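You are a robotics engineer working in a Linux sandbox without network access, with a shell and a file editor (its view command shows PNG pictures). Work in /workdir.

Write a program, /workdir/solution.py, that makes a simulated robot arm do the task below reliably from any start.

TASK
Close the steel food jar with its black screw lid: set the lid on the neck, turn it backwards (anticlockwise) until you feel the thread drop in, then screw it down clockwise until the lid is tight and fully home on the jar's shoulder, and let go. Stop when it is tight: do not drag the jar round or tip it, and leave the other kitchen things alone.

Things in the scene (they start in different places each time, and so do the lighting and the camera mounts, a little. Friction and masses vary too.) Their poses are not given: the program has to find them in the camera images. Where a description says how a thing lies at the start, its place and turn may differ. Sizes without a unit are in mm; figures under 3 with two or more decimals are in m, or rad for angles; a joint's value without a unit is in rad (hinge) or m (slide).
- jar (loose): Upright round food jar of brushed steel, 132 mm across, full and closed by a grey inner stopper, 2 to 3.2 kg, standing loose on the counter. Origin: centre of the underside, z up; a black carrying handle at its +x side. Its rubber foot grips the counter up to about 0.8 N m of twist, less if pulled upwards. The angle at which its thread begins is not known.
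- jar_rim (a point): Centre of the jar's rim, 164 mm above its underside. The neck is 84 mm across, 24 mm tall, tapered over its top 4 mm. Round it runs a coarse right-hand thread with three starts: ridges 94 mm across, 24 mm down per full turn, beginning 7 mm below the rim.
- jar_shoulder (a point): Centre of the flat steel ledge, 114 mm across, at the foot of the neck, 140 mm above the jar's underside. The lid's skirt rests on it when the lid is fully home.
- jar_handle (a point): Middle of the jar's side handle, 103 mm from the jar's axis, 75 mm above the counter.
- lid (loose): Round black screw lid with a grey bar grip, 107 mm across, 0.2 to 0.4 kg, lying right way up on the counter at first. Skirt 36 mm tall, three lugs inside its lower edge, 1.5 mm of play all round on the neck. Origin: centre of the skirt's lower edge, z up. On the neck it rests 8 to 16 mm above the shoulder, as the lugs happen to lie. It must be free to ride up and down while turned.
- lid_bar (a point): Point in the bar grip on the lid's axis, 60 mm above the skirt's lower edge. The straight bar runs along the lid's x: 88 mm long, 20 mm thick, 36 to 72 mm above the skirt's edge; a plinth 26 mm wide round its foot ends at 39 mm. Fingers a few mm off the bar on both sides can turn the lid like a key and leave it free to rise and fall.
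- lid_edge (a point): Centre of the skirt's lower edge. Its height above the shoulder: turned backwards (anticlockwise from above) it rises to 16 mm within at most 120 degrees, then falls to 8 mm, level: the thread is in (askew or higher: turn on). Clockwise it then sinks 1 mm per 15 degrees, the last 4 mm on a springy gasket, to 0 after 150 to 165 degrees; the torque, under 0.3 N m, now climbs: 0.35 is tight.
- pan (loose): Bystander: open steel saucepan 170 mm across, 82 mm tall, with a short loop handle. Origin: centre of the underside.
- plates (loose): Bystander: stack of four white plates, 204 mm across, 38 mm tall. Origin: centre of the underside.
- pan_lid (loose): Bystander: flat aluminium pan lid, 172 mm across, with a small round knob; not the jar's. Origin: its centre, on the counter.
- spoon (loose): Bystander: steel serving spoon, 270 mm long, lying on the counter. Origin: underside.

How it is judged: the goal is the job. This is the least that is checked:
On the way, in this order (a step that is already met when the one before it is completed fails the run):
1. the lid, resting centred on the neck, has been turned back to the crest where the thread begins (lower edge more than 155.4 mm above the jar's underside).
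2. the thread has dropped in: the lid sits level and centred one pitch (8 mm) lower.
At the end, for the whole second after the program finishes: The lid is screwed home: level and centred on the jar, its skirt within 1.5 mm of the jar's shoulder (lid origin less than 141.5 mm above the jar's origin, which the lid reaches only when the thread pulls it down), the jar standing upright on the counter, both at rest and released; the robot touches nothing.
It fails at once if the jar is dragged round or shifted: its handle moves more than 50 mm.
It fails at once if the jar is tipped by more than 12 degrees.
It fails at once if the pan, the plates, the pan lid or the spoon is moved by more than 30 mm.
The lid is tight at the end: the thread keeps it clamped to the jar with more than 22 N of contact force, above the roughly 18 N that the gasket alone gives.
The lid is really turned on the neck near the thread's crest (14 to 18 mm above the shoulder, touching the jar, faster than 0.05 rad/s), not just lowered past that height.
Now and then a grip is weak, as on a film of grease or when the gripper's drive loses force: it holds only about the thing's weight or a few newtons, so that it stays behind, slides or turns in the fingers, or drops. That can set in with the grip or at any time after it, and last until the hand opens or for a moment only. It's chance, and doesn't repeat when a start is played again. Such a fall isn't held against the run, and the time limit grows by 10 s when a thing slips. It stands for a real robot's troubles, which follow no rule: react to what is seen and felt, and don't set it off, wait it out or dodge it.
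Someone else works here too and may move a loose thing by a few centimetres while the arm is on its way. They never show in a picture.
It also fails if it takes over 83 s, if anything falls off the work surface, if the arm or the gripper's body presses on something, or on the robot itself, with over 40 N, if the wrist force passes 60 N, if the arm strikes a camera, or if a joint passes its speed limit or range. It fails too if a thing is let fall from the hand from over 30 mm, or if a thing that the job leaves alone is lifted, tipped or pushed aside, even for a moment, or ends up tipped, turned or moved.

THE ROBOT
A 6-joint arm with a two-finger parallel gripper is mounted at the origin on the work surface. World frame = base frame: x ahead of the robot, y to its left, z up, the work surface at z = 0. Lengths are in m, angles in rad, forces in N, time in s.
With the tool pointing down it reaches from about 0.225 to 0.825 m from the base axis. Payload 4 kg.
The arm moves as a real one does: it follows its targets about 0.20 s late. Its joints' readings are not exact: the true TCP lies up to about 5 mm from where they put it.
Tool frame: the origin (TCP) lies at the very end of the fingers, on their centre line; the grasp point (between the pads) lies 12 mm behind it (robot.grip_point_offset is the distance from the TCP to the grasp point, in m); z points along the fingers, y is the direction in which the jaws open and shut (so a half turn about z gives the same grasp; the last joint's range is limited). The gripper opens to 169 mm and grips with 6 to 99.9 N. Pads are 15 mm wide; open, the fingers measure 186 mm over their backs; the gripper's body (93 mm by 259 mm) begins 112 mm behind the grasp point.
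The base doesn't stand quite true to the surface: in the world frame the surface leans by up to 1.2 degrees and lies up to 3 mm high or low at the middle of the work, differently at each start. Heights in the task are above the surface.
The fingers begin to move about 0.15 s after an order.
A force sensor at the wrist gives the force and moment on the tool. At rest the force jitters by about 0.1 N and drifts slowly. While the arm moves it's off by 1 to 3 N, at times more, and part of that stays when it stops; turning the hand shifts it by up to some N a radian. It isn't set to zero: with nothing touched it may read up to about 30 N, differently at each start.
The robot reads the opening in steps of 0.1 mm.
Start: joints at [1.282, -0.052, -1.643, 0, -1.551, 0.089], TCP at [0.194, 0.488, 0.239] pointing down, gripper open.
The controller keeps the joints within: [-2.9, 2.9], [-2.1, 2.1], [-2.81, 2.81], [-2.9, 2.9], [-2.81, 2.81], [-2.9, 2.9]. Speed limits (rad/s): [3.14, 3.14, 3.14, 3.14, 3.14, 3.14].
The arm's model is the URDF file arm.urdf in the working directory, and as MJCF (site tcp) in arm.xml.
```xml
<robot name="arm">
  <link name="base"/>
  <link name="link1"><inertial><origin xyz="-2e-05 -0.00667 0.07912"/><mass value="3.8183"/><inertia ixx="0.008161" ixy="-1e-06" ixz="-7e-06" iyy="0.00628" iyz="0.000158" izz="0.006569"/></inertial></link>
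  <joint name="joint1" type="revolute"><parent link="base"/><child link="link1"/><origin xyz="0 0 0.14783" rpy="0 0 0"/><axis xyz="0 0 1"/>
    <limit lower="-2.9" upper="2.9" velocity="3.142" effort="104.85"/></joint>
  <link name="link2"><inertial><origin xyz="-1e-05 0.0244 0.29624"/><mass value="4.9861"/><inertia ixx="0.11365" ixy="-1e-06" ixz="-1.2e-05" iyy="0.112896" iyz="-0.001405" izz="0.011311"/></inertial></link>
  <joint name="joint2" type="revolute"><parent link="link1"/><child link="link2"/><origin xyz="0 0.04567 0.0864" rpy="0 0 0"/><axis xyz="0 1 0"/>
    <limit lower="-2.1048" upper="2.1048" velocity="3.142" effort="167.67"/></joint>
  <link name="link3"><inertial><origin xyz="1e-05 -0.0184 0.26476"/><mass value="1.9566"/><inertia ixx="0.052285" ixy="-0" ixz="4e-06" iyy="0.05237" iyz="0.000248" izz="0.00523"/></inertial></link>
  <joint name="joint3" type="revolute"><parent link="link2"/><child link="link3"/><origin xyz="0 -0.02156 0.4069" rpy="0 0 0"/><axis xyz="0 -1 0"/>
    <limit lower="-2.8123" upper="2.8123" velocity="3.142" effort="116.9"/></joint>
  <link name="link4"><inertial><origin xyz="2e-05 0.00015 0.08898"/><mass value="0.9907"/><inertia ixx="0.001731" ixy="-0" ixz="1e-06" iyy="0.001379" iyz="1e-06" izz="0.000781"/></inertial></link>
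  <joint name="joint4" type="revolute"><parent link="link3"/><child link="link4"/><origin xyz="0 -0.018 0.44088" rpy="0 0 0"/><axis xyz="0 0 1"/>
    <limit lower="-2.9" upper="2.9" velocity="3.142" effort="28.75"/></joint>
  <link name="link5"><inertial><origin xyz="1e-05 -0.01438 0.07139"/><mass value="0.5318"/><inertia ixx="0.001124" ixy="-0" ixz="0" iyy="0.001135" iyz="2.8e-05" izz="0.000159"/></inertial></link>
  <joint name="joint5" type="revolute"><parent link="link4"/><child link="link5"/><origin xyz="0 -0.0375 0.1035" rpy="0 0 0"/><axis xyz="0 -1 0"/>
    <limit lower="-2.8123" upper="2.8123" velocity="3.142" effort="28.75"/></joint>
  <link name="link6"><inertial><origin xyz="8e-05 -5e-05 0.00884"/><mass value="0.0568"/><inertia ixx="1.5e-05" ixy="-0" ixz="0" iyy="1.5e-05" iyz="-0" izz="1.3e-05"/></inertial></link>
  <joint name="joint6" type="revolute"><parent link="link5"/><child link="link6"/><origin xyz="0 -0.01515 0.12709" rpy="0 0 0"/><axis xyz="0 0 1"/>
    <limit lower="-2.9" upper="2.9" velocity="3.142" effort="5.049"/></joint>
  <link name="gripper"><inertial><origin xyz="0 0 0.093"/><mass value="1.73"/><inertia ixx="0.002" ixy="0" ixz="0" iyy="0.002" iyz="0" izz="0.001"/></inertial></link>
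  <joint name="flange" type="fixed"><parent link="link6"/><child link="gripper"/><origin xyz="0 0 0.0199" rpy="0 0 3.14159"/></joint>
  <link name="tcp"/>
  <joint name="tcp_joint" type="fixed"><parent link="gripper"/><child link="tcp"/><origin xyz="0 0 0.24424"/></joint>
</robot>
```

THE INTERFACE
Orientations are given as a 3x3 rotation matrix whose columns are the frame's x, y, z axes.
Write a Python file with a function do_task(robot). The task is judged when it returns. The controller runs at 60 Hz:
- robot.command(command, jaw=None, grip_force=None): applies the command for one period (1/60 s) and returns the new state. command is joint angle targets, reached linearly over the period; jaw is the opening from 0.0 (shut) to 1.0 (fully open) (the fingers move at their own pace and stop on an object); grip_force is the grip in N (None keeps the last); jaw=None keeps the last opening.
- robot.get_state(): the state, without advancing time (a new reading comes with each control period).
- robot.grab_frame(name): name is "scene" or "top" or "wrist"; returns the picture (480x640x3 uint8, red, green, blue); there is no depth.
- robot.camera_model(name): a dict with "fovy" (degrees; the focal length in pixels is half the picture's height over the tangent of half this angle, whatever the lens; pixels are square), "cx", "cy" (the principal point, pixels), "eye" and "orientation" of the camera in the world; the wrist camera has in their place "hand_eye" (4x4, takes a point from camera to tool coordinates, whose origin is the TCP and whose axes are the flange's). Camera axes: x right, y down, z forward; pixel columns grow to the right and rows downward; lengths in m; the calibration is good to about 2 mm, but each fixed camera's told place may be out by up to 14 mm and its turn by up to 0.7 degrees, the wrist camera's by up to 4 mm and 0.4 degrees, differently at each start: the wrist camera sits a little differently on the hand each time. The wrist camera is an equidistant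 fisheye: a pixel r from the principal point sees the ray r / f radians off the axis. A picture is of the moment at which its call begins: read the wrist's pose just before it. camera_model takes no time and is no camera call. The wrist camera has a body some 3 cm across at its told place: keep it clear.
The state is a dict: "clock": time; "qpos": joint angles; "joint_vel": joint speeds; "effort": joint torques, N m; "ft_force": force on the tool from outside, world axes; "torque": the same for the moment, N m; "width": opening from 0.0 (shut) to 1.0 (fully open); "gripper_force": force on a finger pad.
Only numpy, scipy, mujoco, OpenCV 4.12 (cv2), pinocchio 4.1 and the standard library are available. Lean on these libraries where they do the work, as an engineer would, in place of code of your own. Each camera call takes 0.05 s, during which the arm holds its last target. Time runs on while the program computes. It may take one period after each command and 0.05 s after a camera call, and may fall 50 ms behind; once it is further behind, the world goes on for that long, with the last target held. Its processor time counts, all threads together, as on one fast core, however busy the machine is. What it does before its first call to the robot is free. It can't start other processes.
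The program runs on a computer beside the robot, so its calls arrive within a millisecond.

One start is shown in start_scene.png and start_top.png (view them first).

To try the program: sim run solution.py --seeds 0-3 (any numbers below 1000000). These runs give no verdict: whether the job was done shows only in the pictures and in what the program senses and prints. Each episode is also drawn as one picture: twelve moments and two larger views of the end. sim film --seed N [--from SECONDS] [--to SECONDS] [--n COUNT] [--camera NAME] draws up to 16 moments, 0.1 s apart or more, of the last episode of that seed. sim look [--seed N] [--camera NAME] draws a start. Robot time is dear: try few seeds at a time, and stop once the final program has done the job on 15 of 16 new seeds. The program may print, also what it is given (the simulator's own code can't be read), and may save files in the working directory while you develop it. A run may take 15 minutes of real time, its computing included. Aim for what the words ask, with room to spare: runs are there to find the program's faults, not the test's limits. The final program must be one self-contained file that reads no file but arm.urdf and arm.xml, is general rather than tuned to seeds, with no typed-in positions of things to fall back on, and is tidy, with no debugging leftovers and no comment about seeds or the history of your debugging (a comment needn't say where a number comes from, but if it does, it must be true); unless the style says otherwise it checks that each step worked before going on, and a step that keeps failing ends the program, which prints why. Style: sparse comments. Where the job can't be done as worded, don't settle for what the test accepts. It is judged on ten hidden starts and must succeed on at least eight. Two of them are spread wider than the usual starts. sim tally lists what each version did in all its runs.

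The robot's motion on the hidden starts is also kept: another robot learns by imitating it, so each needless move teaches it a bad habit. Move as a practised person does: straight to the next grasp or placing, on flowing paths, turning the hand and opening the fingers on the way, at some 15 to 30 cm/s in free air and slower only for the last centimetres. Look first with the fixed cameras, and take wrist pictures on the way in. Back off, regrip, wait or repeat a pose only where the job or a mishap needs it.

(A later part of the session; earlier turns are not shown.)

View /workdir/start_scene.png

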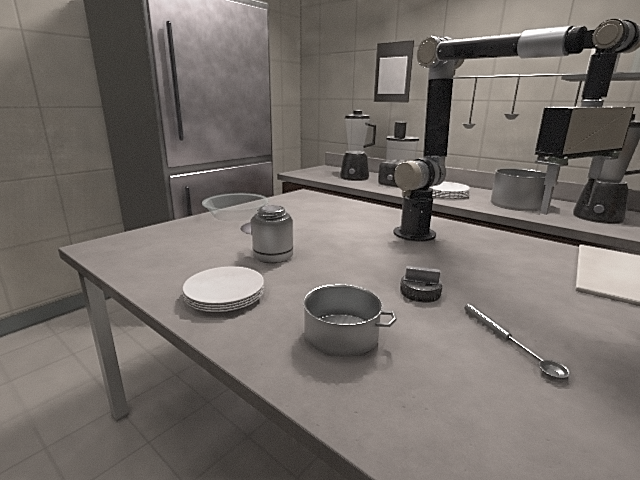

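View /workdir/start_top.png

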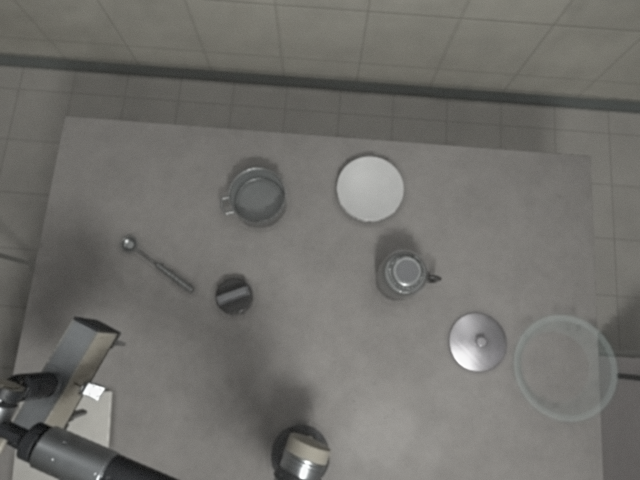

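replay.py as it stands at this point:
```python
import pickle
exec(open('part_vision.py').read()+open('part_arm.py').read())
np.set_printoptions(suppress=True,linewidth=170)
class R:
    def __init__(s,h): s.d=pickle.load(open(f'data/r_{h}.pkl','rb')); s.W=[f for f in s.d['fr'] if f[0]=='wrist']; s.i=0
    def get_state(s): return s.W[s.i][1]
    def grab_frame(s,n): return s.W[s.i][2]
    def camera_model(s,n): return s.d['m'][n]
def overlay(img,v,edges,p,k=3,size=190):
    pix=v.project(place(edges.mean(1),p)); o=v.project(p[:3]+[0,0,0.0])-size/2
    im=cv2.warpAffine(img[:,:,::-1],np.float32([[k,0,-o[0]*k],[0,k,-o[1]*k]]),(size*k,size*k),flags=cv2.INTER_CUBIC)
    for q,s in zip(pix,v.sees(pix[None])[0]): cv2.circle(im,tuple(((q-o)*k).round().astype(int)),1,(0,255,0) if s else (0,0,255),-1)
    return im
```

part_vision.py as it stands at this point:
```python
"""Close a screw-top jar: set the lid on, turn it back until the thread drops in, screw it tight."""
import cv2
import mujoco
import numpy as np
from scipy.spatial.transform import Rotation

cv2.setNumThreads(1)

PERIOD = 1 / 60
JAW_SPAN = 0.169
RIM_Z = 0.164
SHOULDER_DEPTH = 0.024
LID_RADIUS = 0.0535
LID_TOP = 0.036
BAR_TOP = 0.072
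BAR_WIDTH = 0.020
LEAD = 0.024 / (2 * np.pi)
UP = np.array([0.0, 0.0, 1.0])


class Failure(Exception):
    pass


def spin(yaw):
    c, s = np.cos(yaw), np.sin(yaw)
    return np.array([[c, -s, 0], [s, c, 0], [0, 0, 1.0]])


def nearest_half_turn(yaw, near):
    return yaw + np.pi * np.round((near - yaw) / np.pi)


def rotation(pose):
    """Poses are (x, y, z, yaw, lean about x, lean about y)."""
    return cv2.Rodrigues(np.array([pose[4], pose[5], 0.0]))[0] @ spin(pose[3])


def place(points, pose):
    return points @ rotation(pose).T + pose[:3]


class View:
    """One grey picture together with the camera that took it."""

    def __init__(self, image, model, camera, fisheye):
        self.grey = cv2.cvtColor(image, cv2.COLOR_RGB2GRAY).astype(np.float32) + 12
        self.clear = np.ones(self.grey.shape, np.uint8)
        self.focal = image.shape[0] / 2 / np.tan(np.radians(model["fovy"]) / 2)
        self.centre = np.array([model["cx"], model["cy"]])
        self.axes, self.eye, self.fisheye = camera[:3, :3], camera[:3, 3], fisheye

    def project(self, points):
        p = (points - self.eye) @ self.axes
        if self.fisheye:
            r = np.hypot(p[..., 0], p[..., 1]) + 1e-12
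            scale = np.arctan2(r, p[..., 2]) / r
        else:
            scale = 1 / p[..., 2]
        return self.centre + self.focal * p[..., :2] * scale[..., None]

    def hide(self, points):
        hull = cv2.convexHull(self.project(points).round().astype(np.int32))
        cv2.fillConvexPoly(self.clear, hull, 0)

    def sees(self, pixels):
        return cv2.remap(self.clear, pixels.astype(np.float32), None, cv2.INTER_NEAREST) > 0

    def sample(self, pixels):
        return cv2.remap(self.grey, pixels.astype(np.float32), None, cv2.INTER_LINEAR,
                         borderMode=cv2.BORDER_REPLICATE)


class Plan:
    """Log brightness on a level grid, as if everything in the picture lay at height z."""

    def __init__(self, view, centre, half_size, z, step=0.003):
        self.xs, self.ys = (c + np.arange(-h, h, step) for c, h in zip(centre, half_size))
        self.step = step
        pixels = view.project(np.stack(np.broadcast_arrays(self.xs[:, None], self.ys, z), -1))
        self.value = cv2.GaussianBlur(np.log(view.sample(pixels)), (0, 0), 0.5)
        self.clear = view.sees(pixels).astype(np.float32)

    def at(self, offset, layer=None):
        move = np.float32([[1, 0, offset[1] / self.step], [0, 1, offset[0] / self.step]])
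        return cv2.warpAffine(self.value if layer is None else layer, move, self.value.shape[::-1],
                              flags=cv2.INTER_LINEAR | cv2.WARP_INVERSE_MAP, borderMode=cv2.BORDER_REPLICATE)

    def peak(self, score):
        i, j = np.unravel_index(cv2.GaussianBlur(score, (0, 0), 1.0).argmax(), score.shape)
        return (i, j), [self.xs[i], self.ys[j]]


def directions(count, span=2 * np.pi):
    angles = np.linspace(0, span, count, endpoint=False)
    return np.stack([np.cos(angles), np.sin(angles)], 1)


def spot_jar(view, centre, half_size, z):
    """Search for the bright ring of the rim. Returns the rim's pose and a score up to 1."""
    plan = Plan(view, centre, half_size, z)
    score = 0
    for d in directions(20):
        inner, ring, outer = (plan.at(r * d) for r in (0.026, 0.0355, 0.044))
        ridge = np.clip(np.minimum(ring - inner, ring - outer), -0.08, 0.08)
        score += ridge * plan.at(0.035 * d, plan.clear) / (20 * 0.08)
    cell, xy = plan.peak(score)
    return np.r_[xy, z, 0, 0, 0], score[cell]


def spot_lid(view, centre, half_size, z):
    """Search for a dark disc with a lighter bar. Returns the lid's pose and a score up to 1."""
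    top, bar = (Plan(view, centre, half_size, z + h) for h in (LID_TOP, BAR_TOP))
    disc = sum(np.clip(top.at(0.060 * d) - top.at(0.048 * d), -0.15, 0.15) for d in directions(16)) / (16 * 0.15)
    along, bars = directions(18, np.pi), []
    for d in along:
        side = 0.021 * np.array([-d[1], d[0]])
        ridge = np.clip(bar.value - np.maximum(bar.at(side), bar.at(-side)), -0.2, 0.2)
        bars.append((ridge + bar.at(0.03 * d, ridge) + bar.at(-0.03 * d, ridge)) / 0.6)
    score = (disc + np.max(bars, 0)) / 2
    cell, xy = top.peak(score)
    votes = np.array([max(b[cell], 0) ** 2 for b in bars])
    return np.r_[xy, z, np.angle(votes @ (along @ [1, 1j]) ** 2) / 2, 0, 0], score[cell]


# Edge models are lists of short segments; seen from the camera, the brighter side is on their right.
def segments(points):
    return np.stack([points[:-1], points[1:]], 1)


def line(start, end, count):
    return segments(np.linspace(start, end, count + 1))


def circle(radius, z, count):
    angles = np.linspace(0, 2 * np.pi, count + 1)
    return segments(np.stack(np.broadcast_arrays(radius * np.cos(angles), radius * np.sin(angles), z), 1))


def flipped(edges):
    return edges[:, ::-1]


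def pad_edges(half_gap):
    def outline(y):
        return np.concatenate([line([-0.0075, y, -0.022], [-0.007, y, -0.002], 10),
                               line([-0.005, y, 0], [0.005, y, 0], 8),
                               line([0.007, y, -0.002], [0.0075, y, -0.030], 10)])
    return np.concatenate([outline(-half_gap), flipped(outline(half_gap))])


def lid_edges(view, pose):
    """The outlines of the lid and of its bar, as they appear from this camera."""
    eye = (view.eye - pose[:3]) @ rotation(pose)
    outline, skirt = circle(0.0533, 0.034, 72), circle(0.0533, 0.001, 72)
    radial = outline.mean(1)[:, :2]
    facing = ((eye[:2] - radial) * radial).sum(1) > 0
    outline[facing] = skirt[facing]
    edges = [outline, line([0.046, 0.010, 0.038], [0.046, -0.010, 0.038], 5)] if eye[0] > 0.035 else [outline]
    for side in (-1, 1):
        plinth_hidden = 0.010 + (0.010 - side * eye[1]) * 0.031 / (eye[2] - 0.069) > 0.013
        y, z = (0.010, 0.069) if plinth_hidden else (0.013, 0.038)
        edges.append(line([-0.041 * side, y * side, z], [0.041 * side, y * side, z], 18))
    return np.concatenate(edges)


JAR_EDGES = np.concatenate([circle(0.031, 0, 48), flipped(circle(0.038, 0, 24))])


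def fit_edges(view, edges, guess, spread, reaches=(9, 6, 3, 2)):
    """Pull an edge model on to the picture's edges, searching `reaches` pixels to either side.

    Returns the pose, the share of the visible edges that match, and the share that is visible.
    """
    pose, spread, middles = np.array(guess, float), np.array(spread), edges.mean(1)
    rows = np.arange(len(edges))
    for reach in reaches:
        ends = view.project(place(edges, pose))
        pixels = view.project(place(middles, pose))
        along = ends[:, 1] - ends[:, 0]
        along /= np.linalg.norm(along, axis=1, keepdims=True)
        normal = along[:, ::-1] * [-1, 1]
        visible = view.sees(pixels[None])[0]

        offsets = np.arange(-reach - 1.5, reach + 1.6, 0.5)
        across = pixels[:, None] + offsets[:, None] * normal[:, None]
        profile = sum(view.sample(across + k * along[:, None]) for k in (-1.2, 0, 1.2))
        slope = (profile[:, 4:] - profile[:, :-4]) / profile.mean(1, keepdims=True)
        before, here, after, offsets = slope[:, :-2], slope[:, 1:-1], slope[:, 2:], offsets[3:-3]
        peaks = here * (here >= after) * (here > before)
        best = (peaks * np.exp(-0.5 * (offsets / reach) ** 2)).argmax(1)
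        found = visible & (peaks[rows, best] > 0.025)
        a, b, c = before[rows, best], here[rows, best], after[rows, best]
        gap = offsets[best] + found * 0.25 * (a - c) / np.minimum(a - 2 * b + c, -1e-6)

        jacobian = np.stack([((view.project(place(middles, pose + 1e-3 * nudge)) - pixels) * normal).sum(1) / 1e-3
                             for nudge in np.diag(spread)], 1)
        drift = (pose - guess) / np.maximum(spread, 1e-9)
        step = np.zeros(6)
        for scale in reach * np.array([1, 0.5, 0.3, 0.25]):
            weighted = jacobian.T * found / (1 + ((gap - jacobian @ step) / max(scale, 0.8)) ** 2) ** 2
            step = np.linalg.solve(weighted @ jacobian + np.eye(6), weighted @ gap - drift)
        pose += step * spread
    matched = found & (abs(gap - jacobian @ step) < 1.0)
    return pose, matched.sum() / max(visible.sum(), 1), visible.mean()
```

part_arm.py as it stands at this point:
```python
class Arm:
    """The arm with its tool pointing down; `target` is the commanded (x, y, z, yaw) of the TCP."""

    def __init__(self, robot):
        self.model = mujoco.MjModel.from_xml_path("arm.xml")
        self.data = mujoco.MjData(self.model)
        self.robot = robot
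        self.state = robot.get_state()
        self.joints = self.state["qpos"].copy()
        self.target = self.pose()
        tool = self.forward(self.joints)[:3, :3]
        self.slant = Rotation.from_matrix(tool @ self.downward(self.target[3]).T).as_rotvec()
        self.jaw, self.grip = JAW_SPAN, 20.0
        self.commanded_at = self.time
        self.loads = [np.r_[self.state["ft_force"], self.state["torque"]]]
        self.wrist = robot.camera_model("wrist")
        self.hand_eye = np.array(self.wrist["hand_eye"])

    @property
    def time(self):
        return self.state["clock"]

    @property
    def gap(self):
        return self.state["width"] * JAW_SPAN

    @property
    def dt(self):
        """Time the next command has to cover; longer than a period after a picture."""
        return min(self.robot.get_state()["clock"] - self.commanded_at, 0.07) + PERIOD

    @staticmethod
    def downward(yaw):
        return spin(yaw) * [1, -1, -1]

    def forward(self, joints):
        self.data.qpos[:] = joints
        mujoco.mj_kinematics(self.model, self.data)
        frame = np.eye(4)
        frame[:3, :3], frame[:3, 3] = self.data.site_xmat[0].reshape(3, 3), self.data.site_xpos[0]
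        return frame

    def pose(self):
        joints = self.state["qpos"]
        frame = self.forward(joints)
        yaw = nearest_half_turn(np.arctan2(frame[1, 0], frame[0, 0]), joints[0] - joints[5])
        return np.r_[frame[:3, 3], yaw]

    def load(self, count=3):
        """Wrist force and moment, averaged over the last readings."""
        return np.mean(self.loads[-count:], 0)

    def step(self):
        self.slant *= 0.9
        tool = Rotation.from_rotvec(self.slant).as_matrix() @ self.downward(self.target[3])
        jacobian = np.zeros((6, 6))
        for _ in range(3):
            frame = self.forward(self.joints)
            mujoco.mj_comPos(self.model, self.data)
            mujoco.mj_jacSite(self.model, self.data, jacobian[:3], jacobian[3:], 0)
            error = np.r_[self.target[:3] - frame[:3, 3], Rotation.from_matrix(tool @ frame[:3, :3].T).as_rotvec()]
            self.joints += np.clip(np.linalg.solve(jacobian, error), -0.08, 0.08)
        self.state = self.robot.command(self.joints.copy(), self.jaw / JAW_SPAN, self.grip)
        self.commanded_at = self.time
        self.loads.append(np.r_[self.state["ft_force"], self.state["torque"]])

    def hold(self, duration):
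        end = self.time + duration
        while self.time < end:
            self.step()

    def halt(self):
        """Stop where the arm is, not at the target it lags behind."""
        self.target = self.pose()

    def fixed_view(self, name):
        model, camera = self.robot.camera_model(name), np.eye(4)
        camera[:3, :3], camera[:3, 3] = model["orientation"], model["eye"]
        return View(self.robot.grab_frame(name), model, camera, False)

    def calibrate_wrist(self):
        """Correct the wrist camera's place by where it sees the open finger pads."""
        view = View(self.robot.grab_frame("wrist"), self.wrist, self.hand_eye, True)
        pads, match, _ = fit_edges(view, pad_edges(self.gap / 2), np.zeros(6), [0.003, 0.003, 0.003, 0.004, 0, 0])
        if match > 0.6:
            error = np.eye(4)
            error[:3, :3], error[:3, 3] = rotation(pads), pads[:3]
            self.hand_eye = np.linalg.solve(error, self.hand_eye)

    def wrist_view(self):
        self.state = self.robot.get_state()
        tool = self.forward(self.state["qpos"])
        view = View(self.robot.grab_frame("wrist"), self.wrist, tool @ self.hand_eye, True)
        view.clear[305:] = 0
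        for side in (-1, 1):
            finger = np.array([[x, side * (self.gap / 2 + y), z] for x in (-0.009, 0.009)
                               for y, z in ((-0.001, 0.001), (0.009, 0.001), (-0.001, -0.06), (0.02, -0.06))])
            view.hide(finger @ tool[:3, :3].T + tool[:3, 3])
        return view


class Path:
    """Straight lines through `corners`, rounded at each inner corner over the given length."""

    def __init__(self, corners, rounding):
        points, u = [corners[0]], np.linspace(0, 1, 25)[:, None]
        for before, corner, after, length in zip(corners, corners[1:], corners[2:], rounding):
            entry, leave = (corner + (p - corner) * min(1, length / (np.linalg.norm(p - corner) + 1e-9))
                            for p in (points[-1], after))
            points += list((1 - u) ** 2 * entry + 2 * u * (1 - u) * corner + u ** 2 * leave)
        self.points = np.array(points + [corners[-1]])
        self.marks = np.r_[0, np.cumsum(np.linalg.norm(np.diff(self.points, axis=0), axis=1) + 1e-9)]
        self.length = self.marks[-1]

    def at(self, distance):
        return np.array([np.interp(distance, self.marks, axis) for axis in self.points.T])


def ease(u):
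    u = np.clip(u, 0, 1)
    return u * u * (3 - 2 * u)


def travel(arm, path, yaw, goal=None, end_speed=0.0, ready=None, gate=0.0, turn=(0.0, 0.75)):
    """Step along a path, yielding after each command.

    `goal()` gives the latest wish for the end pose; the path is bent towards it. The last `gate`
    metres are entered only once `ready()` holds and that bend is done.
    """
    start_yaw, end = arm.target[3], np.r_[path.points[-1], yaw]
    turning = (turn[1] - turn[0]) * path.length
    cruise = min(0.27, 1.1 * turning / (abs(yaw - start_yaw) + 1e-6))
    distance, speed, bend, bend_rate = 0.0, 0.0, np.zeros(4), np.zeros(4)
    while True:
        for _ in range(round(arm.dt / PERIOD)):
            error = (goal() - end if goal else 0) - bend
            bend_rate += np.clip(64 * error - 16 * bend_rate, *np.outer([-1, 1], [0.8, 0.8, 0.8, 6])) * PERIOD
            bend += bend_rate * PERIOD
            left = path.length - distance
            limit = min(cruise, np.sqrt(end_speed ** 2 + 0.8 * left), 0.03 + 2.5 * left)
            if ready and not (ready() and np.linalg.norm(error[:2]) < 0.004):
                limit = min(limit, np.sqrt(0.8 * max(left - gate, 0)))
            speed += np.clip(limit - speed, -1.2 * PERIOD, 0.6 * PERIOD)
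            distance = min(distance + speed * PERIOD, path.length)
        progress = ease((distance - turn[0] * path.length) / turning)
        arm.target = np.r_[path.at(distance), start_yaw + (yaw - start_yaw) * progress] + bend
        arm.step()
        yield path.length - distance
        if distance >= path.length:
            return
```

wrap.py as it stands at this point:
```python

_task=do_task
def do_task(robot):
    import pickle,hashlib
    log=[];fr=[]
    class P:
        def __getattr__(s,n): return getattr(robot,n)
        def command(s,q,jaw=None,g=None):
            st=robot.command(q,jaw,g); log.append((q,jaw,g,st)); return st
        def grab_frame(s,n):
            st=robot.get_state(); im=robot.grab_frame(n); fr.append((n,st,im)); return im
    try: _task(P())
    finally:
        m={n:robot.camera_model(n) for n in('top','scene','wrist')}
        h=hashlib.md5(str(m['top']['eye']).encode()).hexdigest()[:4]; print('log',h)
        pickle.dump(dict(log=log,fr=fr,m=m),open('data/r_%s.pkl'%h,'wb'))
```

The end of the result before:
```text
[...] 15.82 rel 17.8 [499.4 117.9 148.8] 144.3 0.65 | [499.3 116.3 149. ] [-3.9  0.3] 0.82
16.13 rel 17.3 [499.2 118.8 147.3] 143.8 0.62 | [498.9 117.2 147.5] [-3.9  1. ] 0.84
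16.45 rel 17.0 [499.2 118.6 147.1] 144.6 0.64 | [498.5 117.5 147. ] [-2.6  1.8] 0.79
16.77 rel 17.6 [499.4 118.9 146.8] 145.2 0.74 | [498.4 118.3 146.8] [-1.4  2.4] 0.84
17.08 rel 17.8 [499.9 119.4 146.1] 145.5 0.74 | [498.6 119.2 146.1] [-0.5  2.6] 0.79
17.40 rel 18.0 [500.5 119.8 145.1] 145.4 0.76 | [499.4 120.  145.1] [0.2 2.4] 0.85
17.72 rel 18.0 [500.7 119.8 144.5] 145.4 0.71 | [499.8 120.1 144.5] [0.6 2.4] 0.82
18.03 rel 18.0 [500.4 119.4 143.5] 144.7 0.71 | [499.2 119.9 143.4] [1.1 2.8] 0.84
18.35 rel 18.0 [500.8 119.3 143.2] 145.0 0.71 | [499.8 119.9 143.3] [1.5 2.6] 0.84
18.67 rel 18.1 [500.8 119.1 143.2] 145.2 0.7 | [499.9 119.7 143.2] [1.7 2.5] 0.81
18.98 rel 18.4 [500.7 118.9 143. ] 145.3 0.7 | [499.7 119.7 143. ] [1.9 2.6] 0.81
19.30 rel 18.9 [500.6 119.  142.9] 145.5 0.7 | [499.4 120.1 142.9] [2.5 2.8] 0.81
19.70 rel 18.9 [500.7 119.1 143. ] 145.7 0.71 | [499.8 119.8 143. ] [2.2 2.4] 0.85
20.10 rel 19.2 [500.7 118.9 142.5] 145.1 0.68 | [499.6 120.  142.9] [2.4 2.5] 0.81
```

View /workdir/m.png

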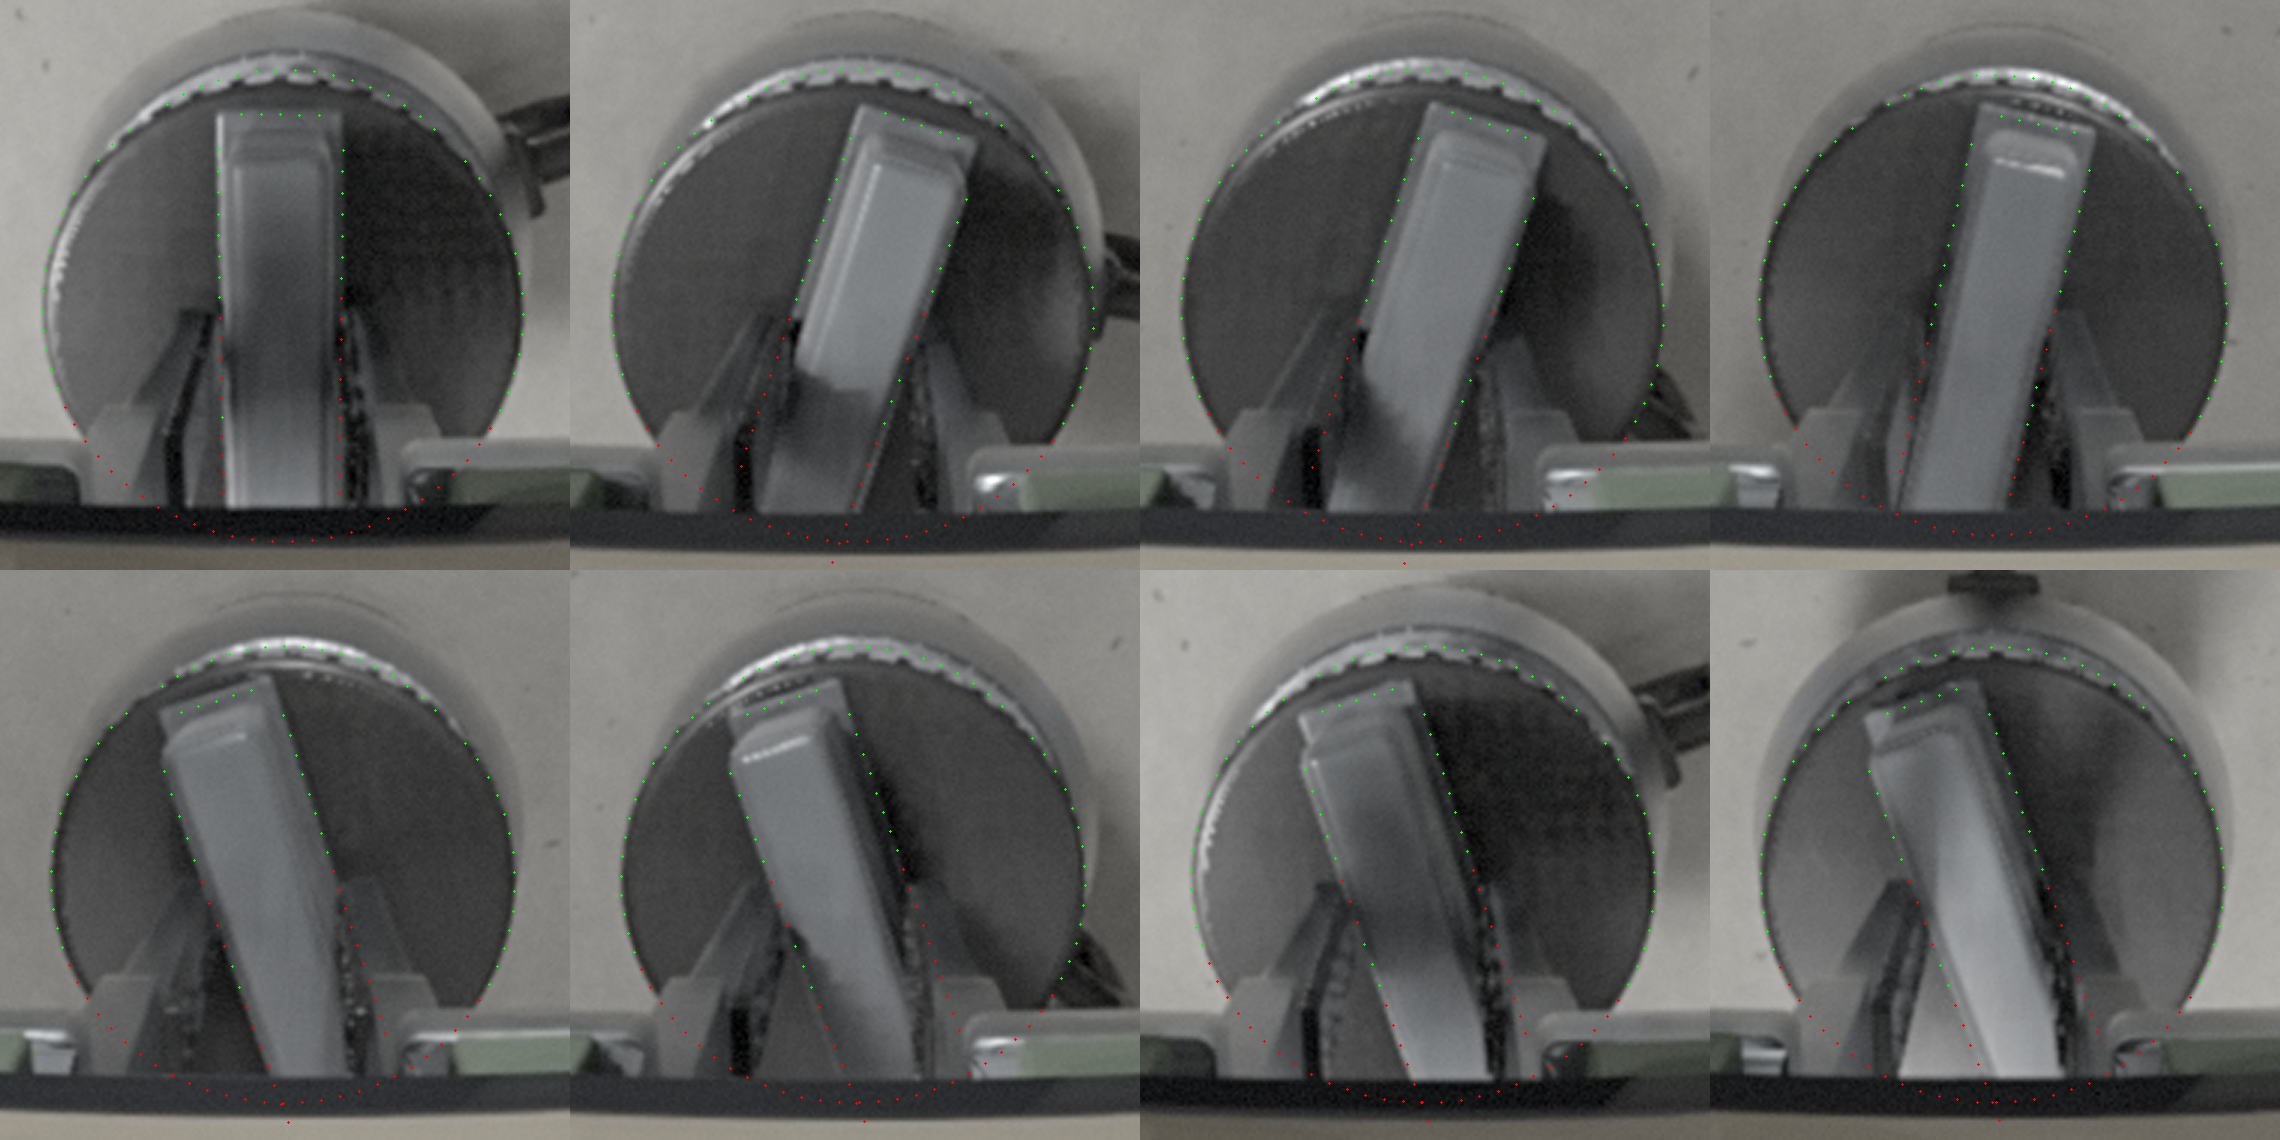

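```bash
cd /workdir; python - <<'E'
s=open('part_vision.py').read()
s=s.replace("circle(0.0533, 0.034, 72), circle(0.0533, 0.001, 72)","circle(LID_RADIUS, 0.034, 72), circle(0.0527, 0.002, 72)").replace("[0.046, 0.010, 0.038], [0.046, -0.010, 0.038]","[0.047, 0.010, 0.038], [0.047, -0.010, 0.038]")
s=s.replace('''UP = np.array([0.0, 0.0, 1.0])


class Failure(Exception):
    pass
''','''UP = np.array([0.0, 0.0, 1.0])

GRASP_Z = 0.048  # TCP above the lid's lower edge
OPEN_GAP = 0.070
KEY_GAP = 0.0243
KEY_SLACK = 0.28  # turn of the hand before the loose fingers meet the bar
WRIST_LIMIT = 2.87
TRIES = 4


class Failure(Exception):
    """The job cannot go on."""


class Mishap(Exception):
    """A step went wrong and may be tried again."""
''').replace("SHOULDER_DEPTH = 0.024\n","").replace("LEAD = 0.024","PITCH = 0.008\nLEAD = 0.024")
open('part_vision.py','w').write(s)
s=open('part_arm.py').read()
s=s.replace('''    def halt(self):
        """Stop where the arm is, not at the target it lags behind."""
        self.target = self.pose()
''','''    def halt(self, axes=slice(None)):
        """Stop where the arm is, not at the target it lags behind."""
        self.target[axes] = self.pose()[axes]

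    def set_gap(self, gap):
        self.jaw, end = gap, self.time + 1.0
        while abs(self.gap - gap) > 0.002 and self.time < end:
            self.step()

    def move(self, *corners, yaw=None):
        path = Path([self.target[:3], *corners], [(0.04, 0.04)] * (len(corners) - 1))
        for _ in travel(self, path, self.target[3] if yaw is None else yaw):
            pass
''')
s=s.replace('''        self.commanded_at = self.time
        self.loads = [''','''        self.commanded_at = self.viewed_at = self.time
        self.loads = [''').replace("self.jaw, self.grip = JAW_SPAN, 20.0","self.jaw, self.grip = JAW_SPAN, 30.0")
s=s.replace('''        tool = self.forward(self.state["qpos"])
        view =''','''        self.viewed_at = self.time
        tool = self.forward(self.state["qpos"])
        view =''')
s=s.replace('''    def wrist_view(self):''','''    def view_due(self, interval):
        return self.time > self.viewed_at + interval

    def wrist_view(self):''')
s=s.replace("rounded at each inner corner over the given length.","each inner corner rounded over a length before and after it.")
s=s.replace('''        for before, corner, after, length in zip(corners, corners[1:], corners[2:], rounding):''','''        for corner, after, lengths in zip(corners[1:], corners[2:], rounding):''').replace("for p in (points[-1], after))","for p, length in zip((points[-1], after), lengths))")
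s=s.replace("cruise = min(0.27, 1.1 * turning","cruise = min(0.27, 1.0 * turning")
open('part_arm.py','w').write(s)
E
cat > part_job.py <<'E'
class Job:
    def __init__(self, robot):
        self.arm = Arm(robot)
        self.jar = self.lid = self.held = None
        self.jar_sightings = []

    # Seeing

    def survey(self):
        for _ in range(TRIES):
            view = self.arm.fixed_view("top")
            self.jar, jar_score = spot_jar(view, *WORK_AREA, RIM_Z)
            self.lid, lid_score = spot_lid(view, *WORK_AREA, 0)
            if jar_score > 0.2 and lid_score > 0.65:
                return self.arm.calibrate_wrist()
        raise Failure("the jar and the lid are not both in the top picture")

    def fit_lid(self, view, guess, spread=(0.01, 0.01, 0.008, 0.2, 0, 0)):
        pose, match, visible = fit_edges(view, lid_edges(view, guess), guess, spread)
        pose, match, visible = fit_edges(view, lid_edges(view, pose), pose, spread, reaches=(3, 2))
        DBG('fit', self.arm.time, pose[:4], match, visible)
        return pose, match * (visible > 0.4)

    def look_at_lid(self, reach=0.09):
        """Update the pose of the free lid, searching nearby if it is not where it was."""
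        view = self.arm.wrist_view()
        pose, match = self.fit_lid(view, self.lid)
        if match < 0.75:
            guess, _ = spot_lid(view, self.lid[:2], (reach + 0.06,) * 2, self.lid[2])
            guess[3] = nearest_half_turn(guess[3], self.lid[3])
            pose, match = max((pose, match), self.fit_lid(view, guess), key=lambda fit: fit[1])
        if match > 0.6:
            self.lid = pose
        return match > 0.6

    def look_at_jar(self, view):
        guess, score = spot_jar(view, self.jar[:2], (0.12, 0.12), self.jar[2])
        depth_spread = 0.001 if self.jar_sightings else 0.008
        pose, match, visible = fit_edges(view, JAR_EDGES, guess, [0.01, 0.01, 0.008, 0, 0, 0], reaches=(6, 3, 2))
        DBG('jar', self.arm.time, pose[:3], match, visible, score)
        if match < 0.7 or visible < 0.4 or score < 0.15:
            return
        weight = (match * visible) ** 2 / (0.08 + np.linalg.norm(pose[:2] - view.eye[:2])) ** 3
        self.jar_sightings = [(p, w) for p, w in self.jar_sightings if np.linalg.norm((p - pose)[:2]) < 0.004]
        self.jar_sightings.append((pose, weight))
        poses, weights = zip(*self.jar_sightings)
        self.jar = np.average(poses, 0, weights)

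    def lid_in_hand(self):
        hand = self.arm.pose()
        return np.r_[hand[:3] + spin(hand[3]) @ self.held[:3], hand[3] + self.held[3], 0, 0]

    def look_at_held_lid(self):
        """Measure how the lid sits in the fingers. Returns the view with the lid masked out."""
        view, hand = self.arm.wrist_view(), self.arm.pose()
        pose, match = self.fit_lid(view, self.lid_in_hand(), (0.004, 0.002, 0.006, 0.01, 0, 0))
        if match > 0.55:
            self.held = np.r_[spin(-hand[3]) @ (pose[:3] - hand[:3]), 0]
        view.hide(place(np.concatenate([circle(0.056, z, 24)[:, 0] for z in (0, LID_TOP)]), self.lid_in_hand()))
        return view

    def look_at_keyed_lid(self):
        yaw, guess = self.arm.pose()[3], self.lid.copy()
        guess[3] = np.clip(guess[3], yaw - KEY_SLACK, yaw + KEY_SLACK)
        pose, match = self.fit_lid(self.arm.wrist_view(), guess, (0.004, 0.004, 0.006, 0.2, 0, 0))
        if match > 0.5:
            self.lid = pose
        return match > 0.5

    # Fetching the lid

    def setting_yaw(self):
        """The yaw that leaves the last joint room for the turn back and the turn down."""
        return np.arctan2(self.jar[1], self.jar[0]) + 0.12

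    def path_to_lid(self):
        for height in (0.16, 0.19, 0.22, 0.25):
            path = Path([self.arm.target[:3], self.lid[:3] + height * UP, self.lid[:3] + GRASP_Z * UP], [(0.16, 0.12)])
            near_jar = [p[2] for p in map(path.at, np.arange(0, path.length - 0.06, 0.01))
                        if np.linalg.norm(p[:2] - self.jar[:2]) < 0.14]
            if min(near_jar, default=1) > self.jar[2] + 0.035:
                break
        return path

    def pick_up(self):
        arm = self.arm
        arm.jaw = OPEN_GAP
        self.lid[3] = nearest_half_turn(self.lid[3], (self.setting_yaw() + arm.target[3]) / 2)
        seen_at, tare, late = -np.inf, None, None
        for left in travel(arm, self.path_to_lid(), self.lid[3], goal=lambda: self.lid[:4] + [0, 0, GRASP_Z, 0],
                           ready=lambda: arm.time < seen_at + 0.45, gate=0.05):
            if left < 0.25 and arm.view_due(0.17) and self.look_at_lid():
                seen_at = arm.time
            if left < 0.07 and late is None:
                tare, late = arm.load(15), arm.time + 3
            if late and arm.time > late:
                raise Mishap("the lid is not to be seen under the hand")
            if late and np.linalg.norm((arm.load() - tare)[:3]) > 12:
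                arm.halt()
                raise Mishap("the hand met something on the way down")
        arm.jaw, late = 0.0, arm.time + 1.2
        while arm.state["gripper_force"] < 10 and arm.gap > BAR_WIDTH + 0.0005 and arm.time < late:
            arm.step()
        arm.hold(0.1)
        if abs(arm.gap - BAR_WIDTH) > 0.003:
            raise Mishap("the fingers did not close on the bar")
        self.held = np.array([0, 0, -GRASP_Z, 0])

    def check_grip(self):
        if self.arm.gap < BAR_WIDTH - 0.004:
            raise Mishap("the lid slipped out of the fingers")

    def over_neck(self):
        yaw = self.setting_yaw()
        return np.r_[self.jar[:3] + 0.004 * UP - spin(yaw) @ self.held[:3], yaw]

    def carry(self):
        arm, start, end = self.arm, self.arm.target[:3], self.over_neck()
        height = end[2] + 0.035
        room = np.linalg.norm(end[:2] - start[:2]) - 0.15
        path = Path([start, np.r_[start[:2], height], np.r_[end[:2], height], end[:3]],
                    [(0.16, np.clip(1.4 * room, 0.03, 0.2)), (0.05, 0.025)])
        self.jar_sightings = []
        for left in travel(arm, path, end[3], goal=self.over_neck, end_speed=0.02, turn=(0.06, 0.8)):
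            self.check_grip()
            if arm.view_due(0.15):
                view = self.look_at_held_lid()
                DBG('held', arm.time, self.held[:3], arm.pose())
                self.lid[:2], self.lid[3] = self.lid_in_hand()[:2], arm.pose()[3]
                if left < 0.3:
                    self.look_at_jar(view)

    def lower_on_to_neck(self):
        """Sink until the lid rests. True if it rests round the neck, not on the rim or beside it."""
        arm, tare = self.arm, self.arm.load(10)
        while (arm.load() - tare)[2] < 3.5:
            depth = self.jar[2] - self.lid_in_hand()[2]
            if depth < -0.005:
                tare = arm.load(10)
            if depth > 0.024:
                return False
            arm.target[2] -= 0.022 * arm.dt
            arm.step()
            self.check_grip()
        arm.halt(2)
        self.look_at_held_lid()
        self.lid = self.lid_in_hand()
        DBG('land', arm.time, self.lid[:3] - self.jar[:3], arm.load() - tare)
        return self.jar[2] - self.lid[2] > 0.004

    def find_neck_again(self):
        """Lift the lid and draw it back until the camera sees the neck past it."""
        arm = self.arm
        above = np.r_[arm.target[:2], self.over_neck()[2] + 0.03]
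        arm.move(above, above + spin(arm.target[3]) @ [-0.075, 0, 0.005])
        arm.hold(0.15)
        self.check_grip()
        self.jar_sightings = []
        self.look_at_jar(self.look_at_held_lid())
        end = self.over_neck()
        path = Path([arm.target[:3], end[:3] + 0.035 * UP, end[:3]], [(0.05, 0.025)])
        for _ in travel(arm, path, end[3], goal=self.over_neck, end_speed=0.02):
            self.check_grip()
            if arm.view_due(0.15):
                self.look_at_jar(self.look_at_held_lid())

    def set_on_neck(self):
        self.carry()
        for _ in range(TRIES):
            if self.jar_sightings and self.lower_on_to_neck():
                return
            print("the lid did not go round the neck; looking again")
            self.find_neck_again()
        raise Failure("the lid will not go on to the neck")

    def find_lid_again(self):
        arm = self.arm
        arm.halt()
        arm.set_gap(OPEN_GAP)
        arm.move(np.r_[arm.target[:2], max(arm.target[2], 0.13)])
        for _ in range(12):
            before = self.lid.copy()
            if self.look_at_lid(reach=0.2) and np.linalg.norm((self.lid - before)[:3]) < 0.003:
                return
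            arm.hold(0.2)
        raise Failure("the lid is lost")

    # Turning the lid like a key

    def turn(self, rate, climb):
        arm = self.arm
        dt = arm.dt
        arm.target[3] += rate * dt
        arm.target[2] += climb * dt
        arm.step()

    def wrist_room(self, direction):
        return WRIST_LIMIT + direction * self.arm.joints[5]

    def take_key_again(self, half_turns=0):
        """Open, line the fingers up with the bar, and close loosely on it."""
        arm = self.arm
        arm.halt(3)
        arm.set_gap(0.11 if half_turns else 0.05)
        self.look_at_keyed_lid()
        self.lid[3] += np.pi * half_turns
        start, end = arm.target.copy(), self.lid[:4] + [0, 0, GRASP_Z, 0]
        end[3] = np.clip(end[3], arm.joints[0] - WRIST_LIMIT, arm.joints[0] + WRIST_LIMIT)
        progress, duration = 0, 0.4 + abs(end[3] - start[3]) / 1.3
        while progress < 1:
            progress += arm.dt / duration
            arm.target = start + (end - start) * ease(progress)
            arm.step()
        arm.hold(0.1)
        arm.set_gap(KEY_GAP)

    def key_slips(self):
        return self.arm.gap > KEY_GAP + 0.003

    def find_thread(self):
        """Turn anticlockwise until the lid falls by one pitch. Returns the lid's yaw after the fall."""
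        arm = self.arm
        arm.jaw = KEY_GAP
        tare, began = arm.load(6)[5], self.lid[3]
        ramp = [self.lid[2] - LEAD * self.lid[3]]
        rate, drag, fallen, sink, mishaps, crest = 0.0, 0.0, 0, 0.0, 0, began
        while fallen < 2:
            wanted = 0.0 if fallen else min(0.95, 0.1 + 4 * self.wrist_room(1))
            rate += np.clip(wanted - rate, -0.15, 0.06)
            lowering = min(sink, 0.02 * arm.dt)
            sink -= lowering
            arm.target[2] -= lowering
            self.turn(rate, LEAD * rate * (arm.target[3] > began + KEY_SLACK))
            arm.grip = 60.0 if arm.gap > BAR_WIDTH + 0.002 else arm.grip

            torque = tare - arm.load(2)[5]
            felt_drop = drag > 0.04 and torque < 0.4 * drag
            drag += 0.2 * (torque - drag)
            if torque > 0.45 or self.key_slips() or self.wrist_room(1) <= 0:
                mishaps += 1
                if mishaps > TRIES:
                    raise Failure("the lid will not turn back on the neck")
                print("taking the bar again", torque, arm.gap, self.wrist_room(1))
                half_turns = -1 if self.wrist_room(1) < 0.3 else 0
                self.take_key_again(half_turns)
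                began, crest = began + np.pi * half_turns, crest + np.pi * half_turns
                ramp = [level - LEAD * np.pi * half_turns for level in ramp]
                tare, rate, drag = arm.load(3)[5], 0.0, 0.0
            if not arm.view_due(0.1 if fallen or felt_drop else 0.22) or not self.look_at_keyed_lid():
                continue

            # Height less the thread's climb: constant on a ramp, a pitch lower after the drop.
            level = self.lid[2] - LEAD * self.lid[3]
            fall = np.median(ramp[-6:]) - level
            DBG('back', arm.time, self.lid[:3] - self.jar[:3], fall, np.degrees(self.lid[3] - began)/1e3, np.degrees(arm.pose()[3] - began)/1e3, torque, felt_drop)
            fallen = fallen + 1 if fall > 0.8 * PITCH else 0
            if fall < 0.3 * PITCH:
                ramp.append(level)
                crest = self.lid[3]
            if fallen and crest < began + 0.1:
                # It was set down on the very crest: ride up to the next one.
                ramp, fallen, sink = [level], 0, 0.006
            if self.lid[3] > began + 5.0:
                raise Failure("the thread does not drop in")
        return self.lid[3]

    def screw_down(self, dropped_at):
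        """Turn clockwise until the torque climbs. Returns the peak reading of the wrist moment."""
        arm = self.arm
        start_z, began = self.lid[2], arm.target[3]
        sink = np.clip(arm.pose()[2] - self.lid[2] - GRASP_Z - 0.002, 0, 0.008)
        rate, tare, history, mishaps = 0.0, None, [], 0
        while True:
            turned = dropped_at - arm.target[3] - KEY_SLACK
            wanted = np.clip(0.22 + 2.5 * (2.45 - turned), 0.22, 1.3)
            rate += np.clip(wanted - rate, -0.15, 0.08)
            lowering = min(sink, 0.02 * arm.dt)
            sink -= lowering
            arm.target[2] -= lowering
            self.turn(-rate, -0.8 * LEAD * rate * (0.1 < turned < 2.45))

            yaw, moment = arm.pose()[3], arm.load(2)[5]
            if tare is None:
                tare = arm.load(6)[5] if yaw < began - KEY_SLACK else None
                continue
            history.append((-yaw, moment))
            torque, rise = moment - tare, moment - np.interp(-yaw - 0.15, *np.transpose(history))
            if torque > 0.55 or torque > 0.40 and rise > 0.14:
                break
            if self.key_slips() or self.wrist_room(-1) <= 0:
                mishaps += 1
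                if mishaps > TRIES:
                    raise Failure("the lid will not turn down")
                print("taking the bar again", torque, arm.gap, self.wrist_room(-1))
                half_turns = 1 if self.wrist_room(-1) < 0.3 else 0
                self.take_key_again(half_turns)
                dropped_at += np.pi * half_turns
                rate, tare, history, began = 0.0, arm.load(3)[5], [], arm.target[3]
            if turned > 3.7:
                raise Failure("the lid turns on without getting tight")
            if turned < 2.3 and arm.view_due(0.5):
                self.look_at_keyed_lid()
        arm.halt(3)
        arm.hold(0.15)
        peak = max(load[5] for load in arm.loads[-12:])
        arm.set_gap(0.04)
        self.look_at_keyed_lid()
        DBG('tight', arm.time, self.lid[:3] - self.jar[:3], start_z - self.lid[2], np.degrees(dropped_at - self.lid[3])/1e3, peak - tare, peak - arm.load(3)[5], (moment - rise - tare), arm.joints[5]/1e3)

    def let_go(self):
        self.arm.move(self.arm.target[:3] + 0.06 * UP)
        self.arm.hold(0.2)

    def run(self):
        self.survey()
        for _ in range(TRIES):
            try:
                self.pick_up()
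                self.set_on_neck()
                break
            except Mishap as mishap:
                print(f"{mishap}; trying again")
                self.find_lid_again()
        else:
            raise Failure("the lid could not be brought to the jar")
        self.screw_down(self.find_thread())
        self.let_go()


def do_task(robot):
    try:
        Job(robot).run()
    except Failure as failure:
        print(f"stopped: {failure}")
E
sed -i 's/^TRIES = 4/WORK_AREA = (0.5, 0.0), (0.36, 0.62)  # centre and half size\nTRIES = 4/' part_vision.py
cat >> wrap.py <<'E'
    
_D=[]
def DBG(tag,t,*a):
    np.set_printoptions(suppress=True,linewidth=200)
    s='%s %.2f '%(tag,t)+' '.join(str(np.round(np.asarray(x,float)*1e3,1)) for x in a)
    _D.append(s)
    if tag in('land','tight','drop'): print(s)
E
sed -i "s/pickle.dump(dict(log=log,fr=fr,m=m),open('data\/r_%s.pkl'%h,'wb'))/pickle.dump(dict(log=log,fr=fr,m=m),open('data\/r_%s.pkl'%h,'wb')); open('data\/r_%s.txt'%h,'w').write('\\\\n'.join(_D)+'\\\\n')/" wrap.py
cat > mk.sh <<'E'
cat part_vision.py part_arm.py part_job.py wrap.py > dev.py
cat part_vision.py part_arm.py part_job.py | grep -v 'DBG(' > solution.py
E
sh mk.sh; sim run dev.py --seeds 1-6 | grep -v drawn
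```

```text
seed 1: ran (18.62 s, 0.05 s of it while the program computed)
  peaks (forces smoothed over 0.04 s; joint_speed as a share of its limit): {'wrist_N': 13.82, 'joint_speed': 0.43}
  printed:
    land 7.22 [  0.    0.2 -15.7] [-1292.5  1018.6  5882.6   104.4   226.4   -12.9]
    tight 16.27 [  0.4  -0.6 -24.8] 7.6 175.0 474.1 427.1 124.9 1.6
    log 22c7
seed 2: ran (18.88 s)
  peaks (forces smoothed over 0.04 s; joint_speed as a share of its limit): {'wrist_N': 13.2, 'joint_speed': 0.43}; upsets: ['lid was moved 19 mm at 2.3 s']
  printed:
    land 7.53 [  0.1  -0.1 -12.1] [-921.9 -158.  5640.3   84.9   14.4   -1. ]
    tight 16.53 [  1.3  -0.5 -23.8] 9.5 176.9 493.5 442.6 138.6 1.7
    log 989d
seed 3: ran (20.87 s, 0.09 s of it while the program computed)
  peaks (forces smoothed over 0.04 s; joint_speed as a share of its limit): {'wrist_N': 13.54, 'joint_speed': 0.43}; upsets: ['lid was moved 25 mm at 1.4 s']
  printed:
    the lid slipped out of the fingers; trying again
    land 10.30 [ -0.   -0.5 -11.7] [ 146.3  256.7 4821.2   97.1   63.     2.2]
    tight 18.43 [  1.4  -0.9 -27.4] 10.2 177.7 518.0 490.2 120.7 2.6
    log 6f7d
seed 4: ran (17.89 s, 0.11 s of it while the program computed)
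  peaks (forces smoothed over 0.04 s; joint_speed as a share of its limit): {'wrist_N': 13.62, 'joint_speed': 0.43}
  printed:
    land 8.25 [ 0.1 -0.  -9.9] [-391.  -162.  5230.7  129.9  250.9    0.9]
    tight 15.48 [  1.2  -1.1 -24.3] 9.2 168.2 451.6 289.6 250.6 2.6
    log 8673
seed 5: ran (18.38 s)
  peaks (forces smoothed over 0.04 s; joint_speed as a share of its limit): {'wrist_N': 10.78, 'joint_speed': 0.43}
  printed:
    land 7.73 [ 0.   0.1 -9.3] [ 490.1 -184.8 4326.3   86.4   57.4   -2.8]
    tight 16.03 [  0.5  -0.3 -19.9] 6.1 173.3 509.3 1152.3 -560.0 2.3
    log b4cb
seed 6: ran (18.67 s)
  peaks (forces smoothed over 0.04 s; joint_speed as a share of its limit): {'wrist_N': 11.91, 'joint_speed': 0.63}
  printed:
    land 8.18 [  0.2  -0.1 -13.5] [  41.9  293.5 3780.5   14.6   48.   -14.1]
    tight 16.32 [  1.6  -0.2 -24.4] 7.7 168.9 523.0 871.3 -244.6 2.0
    log 4c44
6 run
```

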